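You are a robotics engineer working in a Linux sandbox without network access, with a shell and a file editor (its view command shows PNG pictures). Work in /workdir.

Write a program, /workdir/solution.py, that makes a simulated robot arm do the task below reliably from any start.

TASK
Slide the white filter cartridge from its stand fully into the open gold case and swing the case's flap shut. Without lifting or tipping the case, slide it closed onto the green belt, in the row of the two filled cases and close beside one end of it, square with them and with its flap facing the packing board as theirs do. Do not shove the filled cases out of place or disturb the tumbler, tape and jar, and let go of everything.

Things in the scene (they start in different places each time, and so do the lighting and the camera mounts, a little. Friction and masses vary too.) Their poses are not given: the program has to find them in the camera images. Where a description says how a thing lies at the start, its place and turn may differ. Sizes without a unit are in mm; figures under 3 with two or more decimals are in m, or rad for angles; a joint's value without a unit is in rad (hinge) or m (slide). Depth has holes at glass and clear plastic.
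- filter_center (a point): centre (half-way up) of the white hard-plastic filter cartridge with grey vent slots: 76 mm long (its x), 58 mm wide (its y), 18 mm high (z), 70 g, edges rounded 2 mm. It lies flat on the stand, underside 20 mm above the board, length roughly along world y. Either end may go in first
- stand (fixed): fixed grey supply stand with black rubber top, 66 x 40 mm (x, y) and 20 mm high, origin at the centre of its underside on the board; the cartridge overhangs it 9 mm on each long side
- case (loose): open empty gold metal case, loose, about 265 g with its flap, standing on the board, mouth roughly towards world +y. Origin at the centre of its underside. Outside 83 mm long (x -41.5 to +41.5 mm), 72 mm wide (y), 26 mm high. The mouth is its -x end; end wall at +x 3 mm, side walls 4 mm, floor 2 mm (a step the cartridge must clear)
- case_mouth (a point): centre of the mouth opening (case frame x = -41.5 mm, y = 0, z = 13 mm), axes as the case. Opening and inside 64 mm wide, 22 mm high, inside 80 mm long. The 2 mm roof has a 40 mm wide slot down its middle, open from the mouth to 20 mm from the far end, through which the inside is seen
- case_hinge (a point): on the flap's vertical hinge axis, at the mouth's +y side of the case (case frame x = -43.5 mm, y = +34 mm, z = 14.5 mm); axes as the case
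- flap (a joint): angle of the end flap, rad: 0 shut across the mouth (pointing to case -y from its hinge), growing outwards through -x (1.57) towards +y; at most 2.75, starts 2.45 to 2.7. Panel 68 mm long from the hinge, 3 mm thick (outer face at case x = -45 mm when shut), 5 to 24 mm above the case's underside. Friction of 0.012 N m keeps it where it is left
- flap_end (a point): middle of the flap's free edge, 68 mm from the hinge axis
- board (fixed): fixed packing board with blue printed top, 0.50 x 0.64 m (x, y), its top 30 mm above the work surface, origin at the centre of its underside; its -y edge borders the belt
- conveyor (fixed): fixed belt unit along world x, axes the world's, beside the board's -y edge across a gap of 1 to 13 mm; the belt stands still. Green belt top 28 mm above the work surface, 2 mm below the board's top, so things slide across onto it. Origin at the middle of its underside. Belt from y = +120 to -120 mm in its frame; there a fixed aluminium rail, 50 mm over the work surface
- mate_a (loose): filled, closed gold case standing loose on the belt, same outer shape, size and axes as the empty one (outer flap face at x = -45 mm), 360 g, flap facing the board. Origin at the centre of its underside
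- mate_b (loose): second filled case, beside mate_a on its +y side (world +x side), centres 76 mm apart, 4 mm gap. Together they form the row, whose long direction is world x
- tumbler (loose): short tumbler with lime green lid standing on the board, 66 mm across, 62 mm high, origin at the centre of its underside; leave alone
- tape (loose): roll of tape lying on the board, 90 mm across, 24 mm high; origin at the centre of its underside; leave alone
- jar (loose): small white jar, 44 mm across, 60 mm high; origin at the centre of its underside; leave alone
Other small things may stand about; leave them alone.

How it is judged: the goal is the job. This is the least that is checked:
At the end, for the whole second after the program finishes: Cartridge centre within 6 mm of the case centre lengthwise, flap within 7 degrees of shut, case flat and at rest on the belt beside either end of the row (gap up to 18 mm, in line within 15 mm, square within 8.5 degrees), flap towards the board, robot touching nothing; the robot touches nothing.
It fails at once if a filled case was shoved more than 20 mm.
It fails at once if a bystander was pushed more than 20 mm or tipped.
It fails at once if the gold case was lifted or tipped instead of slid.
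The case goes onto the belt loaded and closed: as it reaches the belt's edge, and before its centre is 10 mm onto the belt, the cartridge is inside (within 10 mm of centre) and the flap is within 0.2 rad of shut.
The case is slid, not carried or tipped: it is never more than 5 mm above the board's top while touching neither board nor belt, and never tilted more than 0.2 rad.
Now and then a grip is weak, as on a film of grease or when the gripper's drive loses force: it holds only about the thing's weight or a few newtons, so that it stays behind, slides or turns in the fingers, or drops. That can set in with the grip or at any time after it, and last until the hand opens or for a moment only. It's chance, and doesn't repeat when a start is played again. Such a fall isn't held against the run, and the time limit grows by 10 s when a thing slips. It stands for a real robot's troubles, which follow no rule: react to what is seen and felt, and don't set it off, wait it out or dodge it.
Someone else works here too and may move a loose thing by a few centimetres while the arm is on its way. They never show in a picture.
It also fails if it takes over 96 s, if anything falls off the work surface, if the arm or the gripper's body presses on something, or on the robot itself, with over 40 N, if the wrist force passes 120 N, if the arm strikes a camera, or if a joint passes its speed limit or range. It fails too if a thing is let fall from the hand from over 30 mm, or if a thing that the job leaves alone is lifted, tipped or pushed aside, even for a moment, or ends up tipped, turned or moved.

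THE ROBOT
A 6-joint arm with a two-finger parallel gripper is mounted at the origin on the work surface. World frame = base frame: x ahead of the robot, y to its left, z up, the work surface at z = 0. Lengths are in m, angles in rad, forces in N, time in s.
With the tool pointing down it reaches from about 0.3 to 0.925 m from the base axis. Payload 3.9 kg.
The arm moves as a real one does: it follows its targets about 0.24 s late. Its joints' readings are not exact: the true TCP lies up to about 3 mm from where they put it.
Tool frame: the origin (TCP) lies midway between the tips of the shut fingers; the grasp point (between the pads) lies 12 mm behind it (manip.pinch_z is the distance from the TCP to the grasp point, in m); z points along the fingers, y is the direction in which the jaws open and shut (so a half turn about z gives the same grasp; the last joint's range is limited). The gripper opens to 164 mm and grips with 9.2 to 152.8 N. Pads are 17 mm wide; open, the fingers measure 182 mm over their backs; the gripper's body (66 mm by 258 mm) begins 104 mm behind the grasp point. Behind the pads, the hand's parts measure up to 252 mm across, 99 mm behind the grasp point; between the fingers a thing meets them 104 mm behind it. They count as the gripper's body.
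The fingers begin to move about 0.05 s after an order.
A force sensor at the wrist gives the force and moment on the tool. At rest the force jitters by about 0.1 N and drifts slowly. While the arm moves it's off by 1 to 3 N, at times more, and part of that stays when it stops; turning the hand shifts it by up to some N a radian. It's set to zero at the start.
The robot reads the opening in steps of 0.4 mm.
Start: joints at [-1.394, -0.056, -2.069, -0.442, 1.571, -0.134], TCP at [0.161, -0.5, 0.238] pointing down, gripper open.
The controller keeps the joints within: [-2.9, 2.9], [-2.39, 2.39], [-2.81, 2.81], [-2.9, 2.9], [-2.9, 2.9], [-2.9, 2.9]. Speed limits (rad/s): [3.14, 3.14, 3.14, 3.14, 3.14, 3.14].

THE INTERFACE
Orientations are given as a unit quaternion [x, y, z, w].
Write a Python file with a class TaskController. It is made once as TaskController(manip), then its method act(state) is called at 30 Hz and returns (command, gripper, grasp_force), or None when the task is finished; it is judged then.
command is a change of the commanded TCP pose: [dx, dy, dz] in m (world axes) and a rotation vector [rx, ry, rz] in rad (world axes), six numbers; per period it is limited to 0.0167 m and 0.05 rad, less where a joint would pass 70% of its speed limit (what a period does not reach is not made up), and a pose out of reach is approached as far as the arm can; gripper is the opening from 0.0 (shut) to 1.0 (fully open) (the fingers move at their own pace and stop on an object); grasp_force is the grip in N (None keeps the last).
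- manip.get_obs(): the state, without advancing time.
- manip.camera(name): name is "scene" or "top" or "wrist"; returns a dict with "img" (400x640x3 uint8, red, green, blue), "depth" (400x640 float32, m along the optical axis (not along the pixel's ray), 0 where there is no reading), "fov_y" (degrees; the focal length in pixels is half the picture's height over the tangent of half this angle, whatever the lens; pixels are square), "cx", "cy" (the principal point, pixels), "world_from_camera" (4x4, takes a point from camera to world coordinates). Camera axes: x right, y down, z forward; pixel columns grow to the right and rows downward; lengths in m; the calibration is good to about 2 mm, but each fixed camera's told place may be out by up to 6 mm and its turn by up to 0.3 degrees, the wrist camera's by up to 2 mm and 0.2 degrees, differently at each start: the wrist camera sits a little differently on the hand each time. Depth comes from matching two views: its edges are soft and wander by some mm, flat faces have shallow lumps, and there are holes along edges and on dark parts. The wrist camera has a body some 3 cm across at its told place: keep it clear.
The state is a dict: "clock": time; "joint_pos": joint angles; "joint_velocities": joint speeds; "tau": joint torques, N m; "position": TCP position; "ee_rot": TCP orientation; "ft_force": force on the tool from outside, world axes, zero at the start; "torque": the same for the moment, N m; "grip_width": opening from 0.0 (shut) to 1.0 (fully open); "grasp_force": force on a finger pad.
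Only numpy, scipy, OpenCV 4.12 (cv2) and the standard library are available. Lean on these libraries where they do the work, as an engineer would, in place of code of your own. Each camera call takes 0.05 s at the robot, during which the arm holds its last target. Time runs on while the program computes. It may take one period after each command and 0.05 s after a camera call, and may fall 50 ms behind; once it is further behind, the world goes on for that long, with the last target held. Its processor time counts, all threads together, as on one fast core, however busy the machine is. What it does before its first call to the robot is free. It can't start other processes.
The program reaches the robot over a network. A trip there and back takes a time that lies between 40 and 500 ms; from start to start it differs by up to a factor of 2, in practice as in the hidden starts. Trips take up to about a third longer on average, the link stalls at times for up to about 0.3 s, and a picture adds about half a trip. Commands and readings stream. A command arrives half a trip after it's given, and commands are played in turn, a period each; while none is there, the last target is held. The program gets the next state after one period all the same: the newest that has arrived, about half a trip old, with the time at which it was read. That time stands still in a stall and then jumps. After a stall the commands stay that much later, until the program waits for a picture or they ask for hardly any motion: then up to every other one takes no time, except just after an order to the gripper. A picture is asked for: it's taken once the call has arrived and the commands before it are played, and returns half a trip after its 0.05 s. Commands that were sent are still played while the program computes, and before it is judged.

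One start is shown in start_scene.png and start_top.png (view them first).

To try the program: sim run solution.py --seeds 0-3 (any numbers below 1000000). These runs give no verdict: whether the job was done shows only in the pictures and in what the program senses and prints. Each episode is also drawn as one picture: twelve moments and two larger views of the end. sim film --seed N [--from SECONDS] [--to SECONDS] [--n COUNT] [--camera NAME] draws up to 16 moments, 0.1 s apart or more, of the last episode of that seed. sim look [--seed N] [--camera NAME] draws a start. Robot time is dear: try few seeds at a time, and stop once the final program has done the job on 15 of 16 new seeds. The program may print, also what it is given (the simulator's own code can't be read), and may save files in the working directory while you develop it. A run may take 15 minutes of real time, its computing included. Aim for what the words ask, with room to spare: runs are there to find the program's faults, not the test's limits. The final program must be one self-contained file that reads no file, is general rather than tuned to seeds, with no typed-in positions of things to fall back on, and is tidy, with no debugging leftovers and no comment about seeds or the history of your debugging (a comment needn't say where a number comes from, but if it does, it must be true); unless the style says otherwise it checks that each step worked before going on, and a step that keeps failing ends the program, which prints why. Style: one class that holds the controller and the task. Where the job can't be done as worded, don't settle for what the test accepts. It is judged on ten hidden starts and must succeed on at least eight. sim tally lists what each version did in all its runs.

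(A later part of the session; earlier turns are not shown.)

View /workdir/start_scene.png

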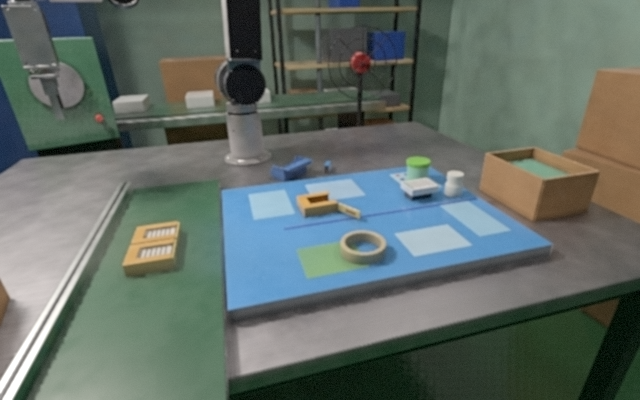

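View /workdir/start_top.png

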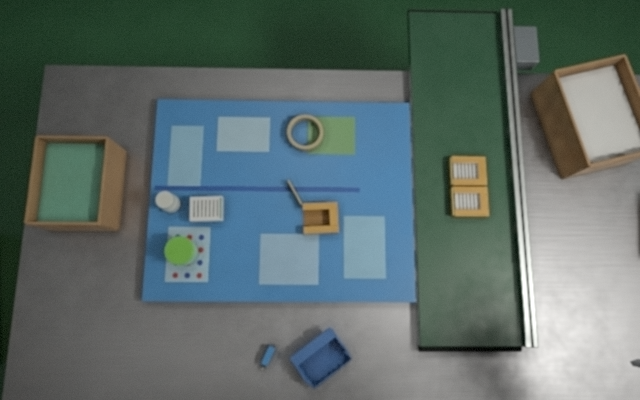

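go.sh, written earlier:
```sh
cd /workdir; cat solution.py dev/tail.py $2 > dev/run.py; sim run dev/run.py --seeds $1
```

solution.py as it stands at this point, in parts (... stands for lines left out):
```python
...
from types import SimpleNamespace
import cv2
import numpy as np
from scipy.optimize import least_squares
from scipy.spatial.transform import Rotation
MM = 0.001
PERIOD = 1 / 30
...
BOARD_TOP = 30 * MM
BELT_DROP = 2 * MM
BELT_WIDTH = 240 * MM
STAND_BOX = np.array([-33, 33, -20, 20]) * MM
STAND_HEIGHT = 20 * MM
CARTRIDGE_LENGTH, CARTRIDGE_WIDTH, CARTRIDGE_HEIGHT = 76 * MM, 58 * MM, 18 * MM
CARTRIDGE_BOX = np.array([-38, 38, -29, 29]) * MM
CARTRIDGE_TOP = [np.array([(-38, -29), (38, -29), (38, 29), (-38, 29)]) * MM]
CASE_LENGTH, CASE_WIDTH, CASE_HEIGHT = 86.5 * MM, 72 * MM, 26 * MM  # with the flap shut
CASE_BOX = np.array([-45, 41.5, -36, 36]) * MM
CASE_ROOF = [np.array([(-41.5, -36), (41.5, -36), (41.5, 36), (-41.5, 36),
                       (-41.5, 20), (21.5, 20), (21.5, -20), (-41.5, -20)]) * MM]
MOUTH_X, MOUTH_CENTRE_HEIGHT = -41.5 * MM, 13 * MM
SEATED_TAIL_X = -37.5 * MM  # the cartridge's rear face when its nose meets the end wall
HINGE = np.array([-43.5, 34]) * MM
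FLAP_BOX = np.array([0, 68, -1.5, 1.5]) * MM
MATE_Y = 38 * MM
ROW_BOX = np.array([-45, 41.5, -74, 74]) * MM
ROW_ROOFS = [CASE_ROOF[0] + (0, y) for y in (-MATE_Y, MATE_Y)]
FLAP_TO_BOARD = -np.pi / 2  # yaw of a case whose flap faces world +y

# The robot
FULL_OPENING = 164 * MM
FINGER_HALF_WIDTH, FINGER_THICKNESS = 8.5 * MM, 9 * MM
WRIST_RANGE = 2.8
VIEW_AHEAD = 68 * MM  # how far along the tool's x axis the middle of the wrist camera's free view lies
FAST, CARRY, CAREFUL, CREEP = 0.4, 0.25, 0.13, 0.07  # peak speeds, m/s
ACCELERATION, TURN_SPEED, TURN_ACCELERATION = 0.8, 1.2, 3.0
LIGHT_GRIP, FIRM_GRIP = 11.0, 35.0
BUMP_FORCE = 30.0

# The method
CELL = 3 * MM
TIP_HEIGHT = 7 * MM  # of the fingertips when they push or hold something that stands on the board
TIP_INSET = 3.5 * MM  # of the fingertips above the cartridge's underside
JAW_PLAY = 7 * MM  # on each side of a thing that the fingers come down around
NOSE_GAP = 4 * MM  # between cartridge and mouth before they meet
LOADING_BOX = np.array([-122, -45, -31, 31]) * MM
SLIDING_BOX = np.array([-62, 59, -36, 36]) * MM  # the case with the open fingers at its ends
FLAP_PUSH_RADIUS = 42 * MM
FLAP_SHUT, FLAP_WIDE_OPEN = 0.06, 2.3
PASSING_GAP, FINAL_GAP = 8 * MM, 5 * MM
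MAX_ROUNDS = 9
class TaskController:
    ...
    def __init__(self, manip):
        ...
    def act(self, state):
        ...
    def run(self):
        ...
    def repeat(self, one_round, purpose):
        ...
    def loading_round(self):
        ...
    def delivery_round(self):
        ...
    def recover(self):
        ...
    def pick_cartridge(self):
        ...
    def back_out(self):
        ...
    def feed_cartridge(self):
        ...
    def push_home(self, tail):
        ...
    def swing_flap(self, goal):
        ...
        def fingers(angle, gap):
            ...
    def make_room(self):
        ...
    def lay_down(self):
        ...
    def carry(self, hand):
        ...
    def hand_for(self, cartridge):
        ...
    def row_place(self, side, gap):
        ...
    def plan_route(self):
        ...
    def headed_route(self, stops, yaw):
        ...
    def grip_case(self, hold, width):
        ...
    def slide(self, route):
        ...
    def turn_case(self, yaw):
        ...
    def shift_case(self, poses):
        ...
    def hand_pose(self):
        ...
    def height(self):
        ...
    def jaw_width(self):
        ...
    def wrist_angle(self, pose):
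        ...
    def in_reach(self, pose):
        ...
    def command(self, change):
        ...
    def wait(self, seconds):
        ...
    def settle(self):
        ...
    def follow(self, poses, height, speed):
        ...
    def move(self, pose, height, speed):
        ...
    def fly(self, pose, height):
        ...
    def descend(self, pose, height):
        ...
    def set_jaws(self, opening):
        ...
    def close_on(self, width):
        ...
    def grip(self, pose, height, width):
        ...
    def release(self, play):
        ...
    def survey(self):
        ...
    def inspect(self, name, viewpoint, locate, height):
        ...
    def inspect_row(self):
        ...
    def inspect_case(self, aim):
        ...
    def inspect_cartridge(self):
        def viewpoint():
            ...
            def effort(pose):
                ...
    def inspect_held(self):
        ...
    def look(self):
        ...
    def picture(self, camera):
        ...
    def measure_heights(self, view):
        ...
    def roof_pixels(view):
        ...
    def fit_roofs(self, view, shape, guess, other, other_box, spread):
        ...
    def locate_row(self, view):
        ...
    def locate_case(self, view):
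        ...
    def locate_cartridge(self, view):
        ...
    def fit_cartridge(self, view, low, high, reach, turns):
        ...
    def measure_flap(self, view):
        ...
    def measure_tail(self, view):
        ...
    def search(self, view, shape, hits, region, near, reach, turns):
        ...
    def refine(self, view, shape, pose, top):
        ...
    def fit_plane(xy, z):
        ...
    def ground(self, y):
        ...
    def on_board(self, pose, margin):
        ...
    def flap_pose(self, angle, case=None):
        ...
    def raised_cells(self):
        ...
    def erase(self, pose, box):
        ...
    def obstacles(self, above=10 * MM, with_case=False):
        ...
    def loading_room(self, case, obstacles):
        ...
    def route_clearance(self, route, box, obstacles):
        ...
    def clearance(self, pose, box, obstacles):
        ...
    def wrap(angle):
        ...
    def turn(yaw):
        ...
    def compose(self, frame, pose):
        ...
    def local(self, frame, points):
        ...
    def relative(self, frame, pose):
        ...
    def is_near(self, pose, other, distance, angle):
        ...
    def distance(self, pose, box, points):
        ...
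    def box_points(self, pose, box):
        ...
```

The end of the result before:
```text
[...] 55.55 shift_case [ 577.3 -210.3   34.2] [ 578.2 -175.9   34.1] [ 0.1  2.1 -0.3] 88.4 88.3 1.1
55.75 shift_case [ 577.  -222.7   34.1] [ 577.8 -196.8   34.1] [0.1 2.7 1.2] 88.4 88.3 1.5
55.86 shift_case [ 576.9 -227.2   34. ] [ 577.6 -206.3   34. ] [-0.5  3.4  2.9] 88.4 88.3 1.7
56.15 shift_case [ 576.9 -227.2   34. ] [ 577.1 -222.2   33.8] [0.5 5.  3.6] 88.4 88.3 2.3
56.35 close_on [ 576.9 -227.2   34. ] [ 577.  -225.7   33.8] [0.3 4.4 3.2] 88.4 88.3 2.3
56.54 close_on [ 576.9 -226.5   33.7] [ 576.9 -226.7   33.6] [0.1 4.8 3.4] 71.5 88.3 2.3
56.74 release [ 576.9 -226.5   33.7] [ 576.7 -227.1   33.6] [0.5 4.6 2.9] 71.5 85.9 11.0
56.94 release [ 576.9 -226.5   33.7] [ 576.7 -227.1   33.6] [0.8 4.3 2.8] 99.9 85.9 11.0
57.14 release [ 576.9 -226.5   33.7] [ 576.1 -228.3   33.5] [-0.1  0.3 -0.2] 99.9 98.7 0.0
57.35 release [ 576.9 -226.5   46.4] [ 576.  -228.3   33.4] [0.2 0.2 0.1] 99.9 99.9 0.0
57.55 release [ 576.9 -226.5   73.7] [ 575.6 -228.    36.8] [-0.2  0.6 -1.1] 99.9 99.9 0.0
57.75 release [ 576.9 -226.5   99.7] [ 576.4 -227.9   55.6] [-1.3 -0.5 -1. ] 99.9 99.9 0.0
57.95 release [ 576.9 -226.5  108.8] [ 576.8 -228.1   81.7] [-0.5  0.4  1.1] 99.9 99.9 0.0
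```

```bash
cd /workdir; sed -i 's/TURN_ACCELERATION = 0.8, 1.2, 3.0/TURN_ACCELERATION = 0.8, 1.35, 3.5/' solution.py; rm data/run_*; bash dev/go.sh 15,17,19,21,23,32 > out.txt; grep -E "^seed|peaks|At |Done|Gave|placed|make_room|lay_down|Error|File" out.txt
```

```text
seed 15: ran (60.22 s, 0.17 s of it while the program computed)
  peaks (forces smoothed over 0.04 s; joint_speed as a share of its limit): {'wrist_N': 2.93, 'joint_speed': 0.66}
    Case placed: gap 4.0 mm, out of line -1.4 mm, turned 0.0 deg, flap -0.6 deg.
    Done after 58.6 s.
seed 17: ran (78.25 s, 0.14 s of it while the program computed)
  peaks (forces smoothed over 0.04 s; joint_speed as a share of its limit): {'wrist_N': 7.4, 'joint_speed': 0.57}
    At 14.9 s the cartridge has turned in the fingers.
    19.4 lay_down
    Case placed: gap 5.8 mm, out of line 1.5 mm, turned -0.2 deg, flap -0.7 deg.
    Done after 76.7 s.
seed 19: ran (64.42 s, 0.16 s of it while the program computed)
  peaks (forces smoothed over 0.04 s; joint_speed as a share of its limit): {'wrist_N': 5.93, 'joint_speed': 0.59}
    Case placed: gap 4.8 mm, out of line 1.0 mm, turned -0.6 deg, flap -0.8 deg.
    Done after 62.8 s.
seed 21: ran (66.81 s, 0.22 s of it while the program computed)
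  peaks (forces smoothed over 0.04 s; joint_speed as a share of its limit): {'wrist_N': 4.14, 'joint_speed': 0.58}
    At 11.1 s the grip was lost.
    Case placed: gap 4.7 mm, out of line 1.2 mm, turned -0.0 deg, flap -0.7 deg.
    Done after 65.2 s.
seed 23: ran (88.48 s, 0.15 s of it while the program computed)
  peaks (forces smoothed over 0.04 s; joint_speed as a share of its limit): {'wrist_N': 4.91, 'joint_speed': 0.54}; upsets: ['case was moved 27 mm at 3.8 s']
    17.3 make_room
    At 26.9 s the cartridge has turned in the fingers.
    32.2 lay_down
    Case placed: gap 4.4 mm, out of line 1.4 mm, turned -0.2 deg, flap -0.8 deg.
    Done after 86.9 s.
seed 32: ran (61.41 s, 0.14 s of it while the program computed)
  peaks (forces smoothed over 0.04 s; joint_speed as a share of its limit): {'wrist_N': 4.68, 'joint_speed': 0.55}
    Case placed: gap 5.3 mm, out of line 0.3 mm, turned -0.1 deg, flap -0.9 deg.
    Done after 59.8 s.
seed 15 drawn, picture: /workdir/pics/film_17_15.png
seed 17 drawn, picture: /workdir/pics/film_17_17.png
seed 19 drawn, picture: /workdir/pics/film_17_19.png
seed 21 drawn, picture: /workdir/pics/film_17_21.png
seed 23 drawn, picture: /workdir/pics/film_17_23.png
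seed 32 drawn, picture: /workdir/pics/film_17_32.png
```

```bash
cd /workdir; for s in 17 21 23; do awk "/^seed $s:/{f=1;print;next} /^seed/{f=0} f" out.txt | sed 's/ row(.*lvl/ lvl/' | head -52; done; ls -l data
```

View /workdir/pics/film_17_23.png

```text
seed 17: ran (78.25 s, 0.14 s of it while the program computed)
  peaks (forces smoothed over 0.04 s; joint_speed as a share of its limit): {'wrist_N': 7.4, 'joint_speed': 0.57}
  printed:
    0.0 survey case(502.1 -22.9 -101.5) flap None cart(448.1 433.1 -117.0) top 38.0 lvl 30.0 w 163.9 [ 0.345  0.845 -0.093  0.545]
    2.7 inspect_row case(502.1 -22.9 -101.5) flap None cart(448.1 433.1 -117.0) top 38.0 lvl 30.8 w 163.9 
    5.7 inspect_case case(509.0 -31.2 -95.3) flap 2.463 cart(448.1 433.1 -117.0) top 38.0 lvl 30.6 w 0.4 
       tail None
       pitch 0.0
    8.4 inspect_cartridge case(509.0 -31.2 -95.3) flap 2.463 cart(453.5 425.6 245.4) top 38.1 lvl 29.8 w 72.0 
    11.1 pick_cartridge
       pitch -0.085
    At 14.9 s the cartridge has turned in the fingers.
    19.4 lay_down
    20.9 inspect_case case(509.1 -31.4 -95.3) flap 2.466 cart(517.0 160.0 -95.3) top 38.1 lvl 30.6 w 0.4 
       tail None
       pitch -0.0
    22.7 inspect_cartridge case(509.1 -31.4 -95.3) flap 2.466 cart(515.9 152.0 264.8) top 18.1 lvl 30.4 w 72.0 
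    25.6 pick_cartridge
       pitch 0.0
    27.9 inspect_held case(509.2 -31.3 -95.3) flap 2.466 cart(515.6 50.7 -95.1) top 57.8 lvl 30.4 w 57.7 [-0.0822 -0.0012  0.003 ]
       pitch -0.001
    29.6 inspect_held case(509.2 -31.0 -95.2) flap 2.471 cart(516.9 51.4 -95.1) top 22.3 lvl 30.2 w 57.7 [-0.0828  0.0001  0.002 ]
    32.0 feed_cartridge
    33.1 inspect_case case(509.2 -31.4 -95.4) flap 2.457 cart(516.9 51.4 -95.1) top 22.3 lvl 30.6 w 0.4 
       tail -0.095
    36.9 push_home
    39.1 inspect_case case(509.1 -32.7 -95.5) flap 2.469 cart(516.9 51.4 -95.1) top 22.3 lvl 30.6 w 0.4 
       tail -0.036500000000000005
    44.0 swing_flap
    47.5 inspect_row case(509.1 -32.7 -95.5) flap 0.0 cart(516.9 51.4 -95.1) top 22.3 lvl 30.7 w 0.4 
    49.7 inspect_case case(511.3 -34.4 -95.5) flap -0.016 cart(516.9 51.4 -95.1) top 22.3 lvl 30.9 w 0.4 
    55.6 turn_case
    55.6 turn_case
    57.9 shift_case
    59.8 turn_case
    63.2 inspect_row case(417.2 -33.1 -89.7) flap -0.016 cart(516.9 51.4 -95.1) top 22.3 lvl 30.7 w 100.3 
    65.4 inspect_case case(415.4 -36.0 -89.8) flap -0.015 cart(516.9 51.4 -95.1) top 22.3 lvl 31.5 w 100.3 
    68.6 turn_case
    71.9 shift_case
    74.8 inspect_row case(421.4 -239.8 -89.7) flap -0.015 cart(516.9 51.4 -95.1) top 22.3 lvl 30.7 w 99.9 
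    76.7 inspect_case case(420.7 -240.8 -90.0) flap -0.011 cart(516.9 51.4 -95.1) top 22.3 lvl 30.9 w 99.9 
    Case placed: gap 5.8 mm, out of line 1.5 mm, turned -0.2 deg, flap -0.7 deg.
    Done after 76.7 s.
    cpu 1.7
seed 21: ran (66.81 s, 0.22 s of it while the program computed)
  peaks (forces smoothed over 0.04 s; joint_speed as a share of its limit): {'wrist_N': 4.14, 'joint_speed': 0.58}
  printed:
    0.0 survey case(594.7 -3.6 -78.5) flap None cart(570.7 176.4 -111.2) top 38.0 lvl 30.0 w 163.9 [ 0.354  0.853 -0.099  0.548]
    2.8 inspect_row case(594.7 -3.6 -78.5) flap None cart(570.7 176.4 -111.2) top 38.0 lvl 29.7 w 163.9 
    5.4 inspect_case case(589.8 -9.2 -77.7) flap 2.624 cart(570.7 176.4 -111.2) top 38.0 lvl 29.0 w 0.4 
       tail None
       pitch 0.0
    7.4 inspect_cartridge case(589.8 -9.2 -77.7) flap 2.624 cart(564.4 167.6 248.9) top 38.1 lvl 28.7 w 72.0 
    10.3 pick_cartridge
    At 11.1 s the grip was lost.
    14.0 inspect_case case(589.7 -9.3 -77.8) flap 2.626 cart(567.2 175.2 -107.6) top 38.1 lvl 29.0 w 0.4 
       tail None
       pitch -0.001
    15.9 inspect_cartridge case(589.7 -9.3 -77.8) flap 2.626 cart(562.7 167.9 248.9) top 38.1 lvl 28.7 w 72.0 
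    18.6 pick_cartridge
       pitch 0.004
    21.0 inspect_held case(589.7 -9.3 -77.6) flap 2.63 cart(571.1 70.7 -78.1) top 58.0 lvl 29.0 w 57.7 [-0.0822 -0.001  -0.0072]
       pitch 0.005
    22.6 inspect_held case(589.6 -9.0 -77.6) flap 2.635 cart(571.7 72.2 -77.3) top 22.3 lvl 28.9 w 57.7 [-0.0831 -0.0001  0.004 ]
    25.1 feed_cartridge
    26.1 inspect_case case(589.8 -9.3 -77.7) flap 2.624 cart(571.7 72.2 -77.3) top 22.3 lvl 29.1 w 0.4 
       tail -0.0965
    30.0 push_home
    32.1 inspect_case case(590.0 -10.4 -77.7) flap 2.628 cart(571.7 72.2 -77.3) top 22.3 lvl 29.0 w 0.4 
       tail -0.038
    37.2 swing_flap
    40.6 inspect_case case(592.4 -11.8 -75.9) flap -0.011 cart(571.7 72.2 -77.3) top 22.3 lvl 29.1 w 0.4 
    45.6 turn_case
    45.6 turn_case
    47.1 shift_case
    48.1 turn_case
    51.7 inspect_row case(580.6 -39.4 -89.9) flap -0.011 cart(571.7 72.2 -77.3) top 22.3 lvl 29.7 w 99.9 
    53.8 inspect_case case(581.2 -40.9 -90.0) flap -0.011 cart(571.7 72.2 -77.3) top 22.3 lvl 29.1 w 99.9 
    57.0 turn_case
    60.0 shift_case
    63.4 inspect_row case(578.2 -224.9 -89.8) flap -0.011 cart(571.7 72.2 -77.3) top 22.3 lvl 29.7 w 99.9 
    65.2 inspect_case case(578.0 -226.2 -89.9) flap -0.013 cart(571.7 72.2 -77.3) top 22.3 lvl 28.9 w 99.9 
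    Case placed: gap 4.7 mm, out of line 1.2 mm, turned -0.0 deg, flap -0.7 deg.
    Done after 65.2 s.
    cpu 1.5
seed 23: ran (88.48 s, 0.15 s of it while the program computed)
  peaks (forces smoothed over 0.04 s; joint_speed as a share of its limit): {'wrist_N': 4.91, 'joint_speed': 0.54}; upsets: ['case was moved 27 mm at 3.8 s']
  printed:
    0.0 survey case(618.7 87.4 -72.8) flap None cart(453.7 450.4 -59.7) top 38.0 lvl 30.0 w 163.9 [ 0.35   0.851 -0.109  0.536]
    2.6 inspect_row case(618.7 87.4 -72.8) flap None cart(453.7 450.4 -59.7) top 38.0 lvl 29.5 w 163.9 
    6.7 inspect_case case(640.3 107.1 -78.5) flap 2.549 cart(453.7 450.4 -59.7) top 38.0 lvl 28.7 w 0.4 
       tail None
       pitch -0.0
    9.3 inspect_cartridge case(640.3 107.1 -78.5) flap 2.549 cart(450.4 449.7 297.0) top 38.3 lvl 28.7 w 72.0 
    11.8 inspect_case case(640.1 106.5 -77.9) flap 2.568 cart(450.4 449.7 297.0) top 38.3 lvl 28.7 w 72.0 
    15.7 turn_case
    15.7 turn_case
    17.3 make_room
    18.9 inspect_case case(639.2 106.6 -70.4) flap 2.546 cart(450.4 449.7 297.0) top 38.3 lvl 28.8 w 0.4 
       tail None
       pitch -0.0
    21.2 inspect_cartridge case(639.2 106.6 -70.4) flap 2.546 cart(450.6 449.9 296.7) top 38.2 lvl 28.7 w 72.0 
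    24.0 pick_cartridge
       pitch -0.106
    At 26.9 s the cartridge has turned in the fingers.
    32.2 lay_down
    33.7 inspect_case case(639.2 106.4 -70.2) flap 2.548 cart(508.1 173.4 -70.4) top 38.2 lvl 28.8 w 0.4 
       tail None
       pitch -0.002
    35.5 inspect_cartridge case(639.2 106.4 -70.2) flap 2.548 cart(510.2 164.5 289.7) top 18.1 lvl 29.3 w 72.0 
    38.5 pick_cartridge
       pitch -0.001
    41.1 inspect_held case(639.0 106.6 -70.5) flap 2.541 cart(610.0 183.1 -70.2) top 58.6 lvl 28.8 w 57.7 [-0.0818 -0.0018  0.0057]
       pitch -0.003
    42.8 inspect_held case(638.9 106.9 -70.4) flap 2.552 cart(611.2 185.3 -70.6) top 22.2 lvl 28.8 w 57.7 [-0.0831  0.0001 -0.0031]
    45.2 feed_cartridge
    46.4 inspect_case case(639.0 106.8 -70.6) flap 2.542 cart(611.2 185.3 -70.6) top 22.2 lvl 28.8 w 0.4 
       tail -0.0965
    50.2 push_home
    52.4 inspect_case case(639.0 107.0 -70.7) flap 2.545 cart(611.2 185.3 -70.6) top 22.2 lvl 28.8 w 0.4 
       tail -0.036500000000000005
    57.3 swing_flap
    60.8 inspect_case case(640.6 105.0 -70.3) flap 0.001 cart(611.2 185.3 -70.6) top 22.2 lvl 28.8 w 0.4 
    65.8 turn_case
    65.8 turn_case
    68.6 shift_case
    69.6 turn_case
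    73.4 inspect_row case(585.3 -49.2 -89.7) flap 0.001 cart(611.2 185.3 -70.6) top 22.2 lvl 29.5 w 99.9 
    75.4 inspect_case case(585.8 -51.1 -89.9) flap -0.012 cart(611.2 185.3 -70.6) top 22.2 lvl 29.2 w 99.9 
    78.8 turn_case
    81.6 shift_case
    85.0 inspect_row case(582.9 -223.8 -89.8) flap -0.012 cart(611.2 185.3 -70.6) top 22.2 lvl 29.5 w 99.9 
    86.9 inspect_case case(582.5 -225.4 -90.0) flap -0.014 cart(611.2 185.3 -70.6) top 22.2 lvl 28.9 w 99.9 
    Case placed: gap 4.4 mm, out of line 1.4 mm, turned -0.2 deg, flap -0.8 deg.
    Done after 86.9 s.
    cpu 2.0
total 218976
-rw-r--r-- 1 agent agent 20134872 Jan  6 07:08 probe.pk
-rw-r--r-- 1 agent agent 26084726 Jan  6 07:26 run_35173_20376.pk
-rw-r--r-- 1 agent agent 39111972 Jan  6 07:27 run_36706_20461.pk
-rw-r--r-- 1 agent agent 26100068 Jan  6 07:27 run_36996_20437.pk
-rw-r--r-- 1 agent agent 29778895 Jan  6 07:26 run_37615_20385.pk
-rw-r--r-- 1 agent agent 27937524 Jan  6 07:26 run_37788_20379.pk
-rw-r--r-- 1 agent agent 33557700 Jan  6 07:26 run_38232_20394.pk
-rw-r--r-- 1 agent agent  5377751 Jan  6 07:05 start_1799219149832684067.pk
-rw-r--r-- 1 agent agent  5377751 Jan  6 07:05 start_1799219149874388399.pk
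-rw-r--r-- 1 agent agent  5377751 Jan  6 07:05 start_1799219149893692158.pk
-rw-r--r-- 1 agent agent  5377751 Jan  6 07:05 start_1799219149939110245.pk
```

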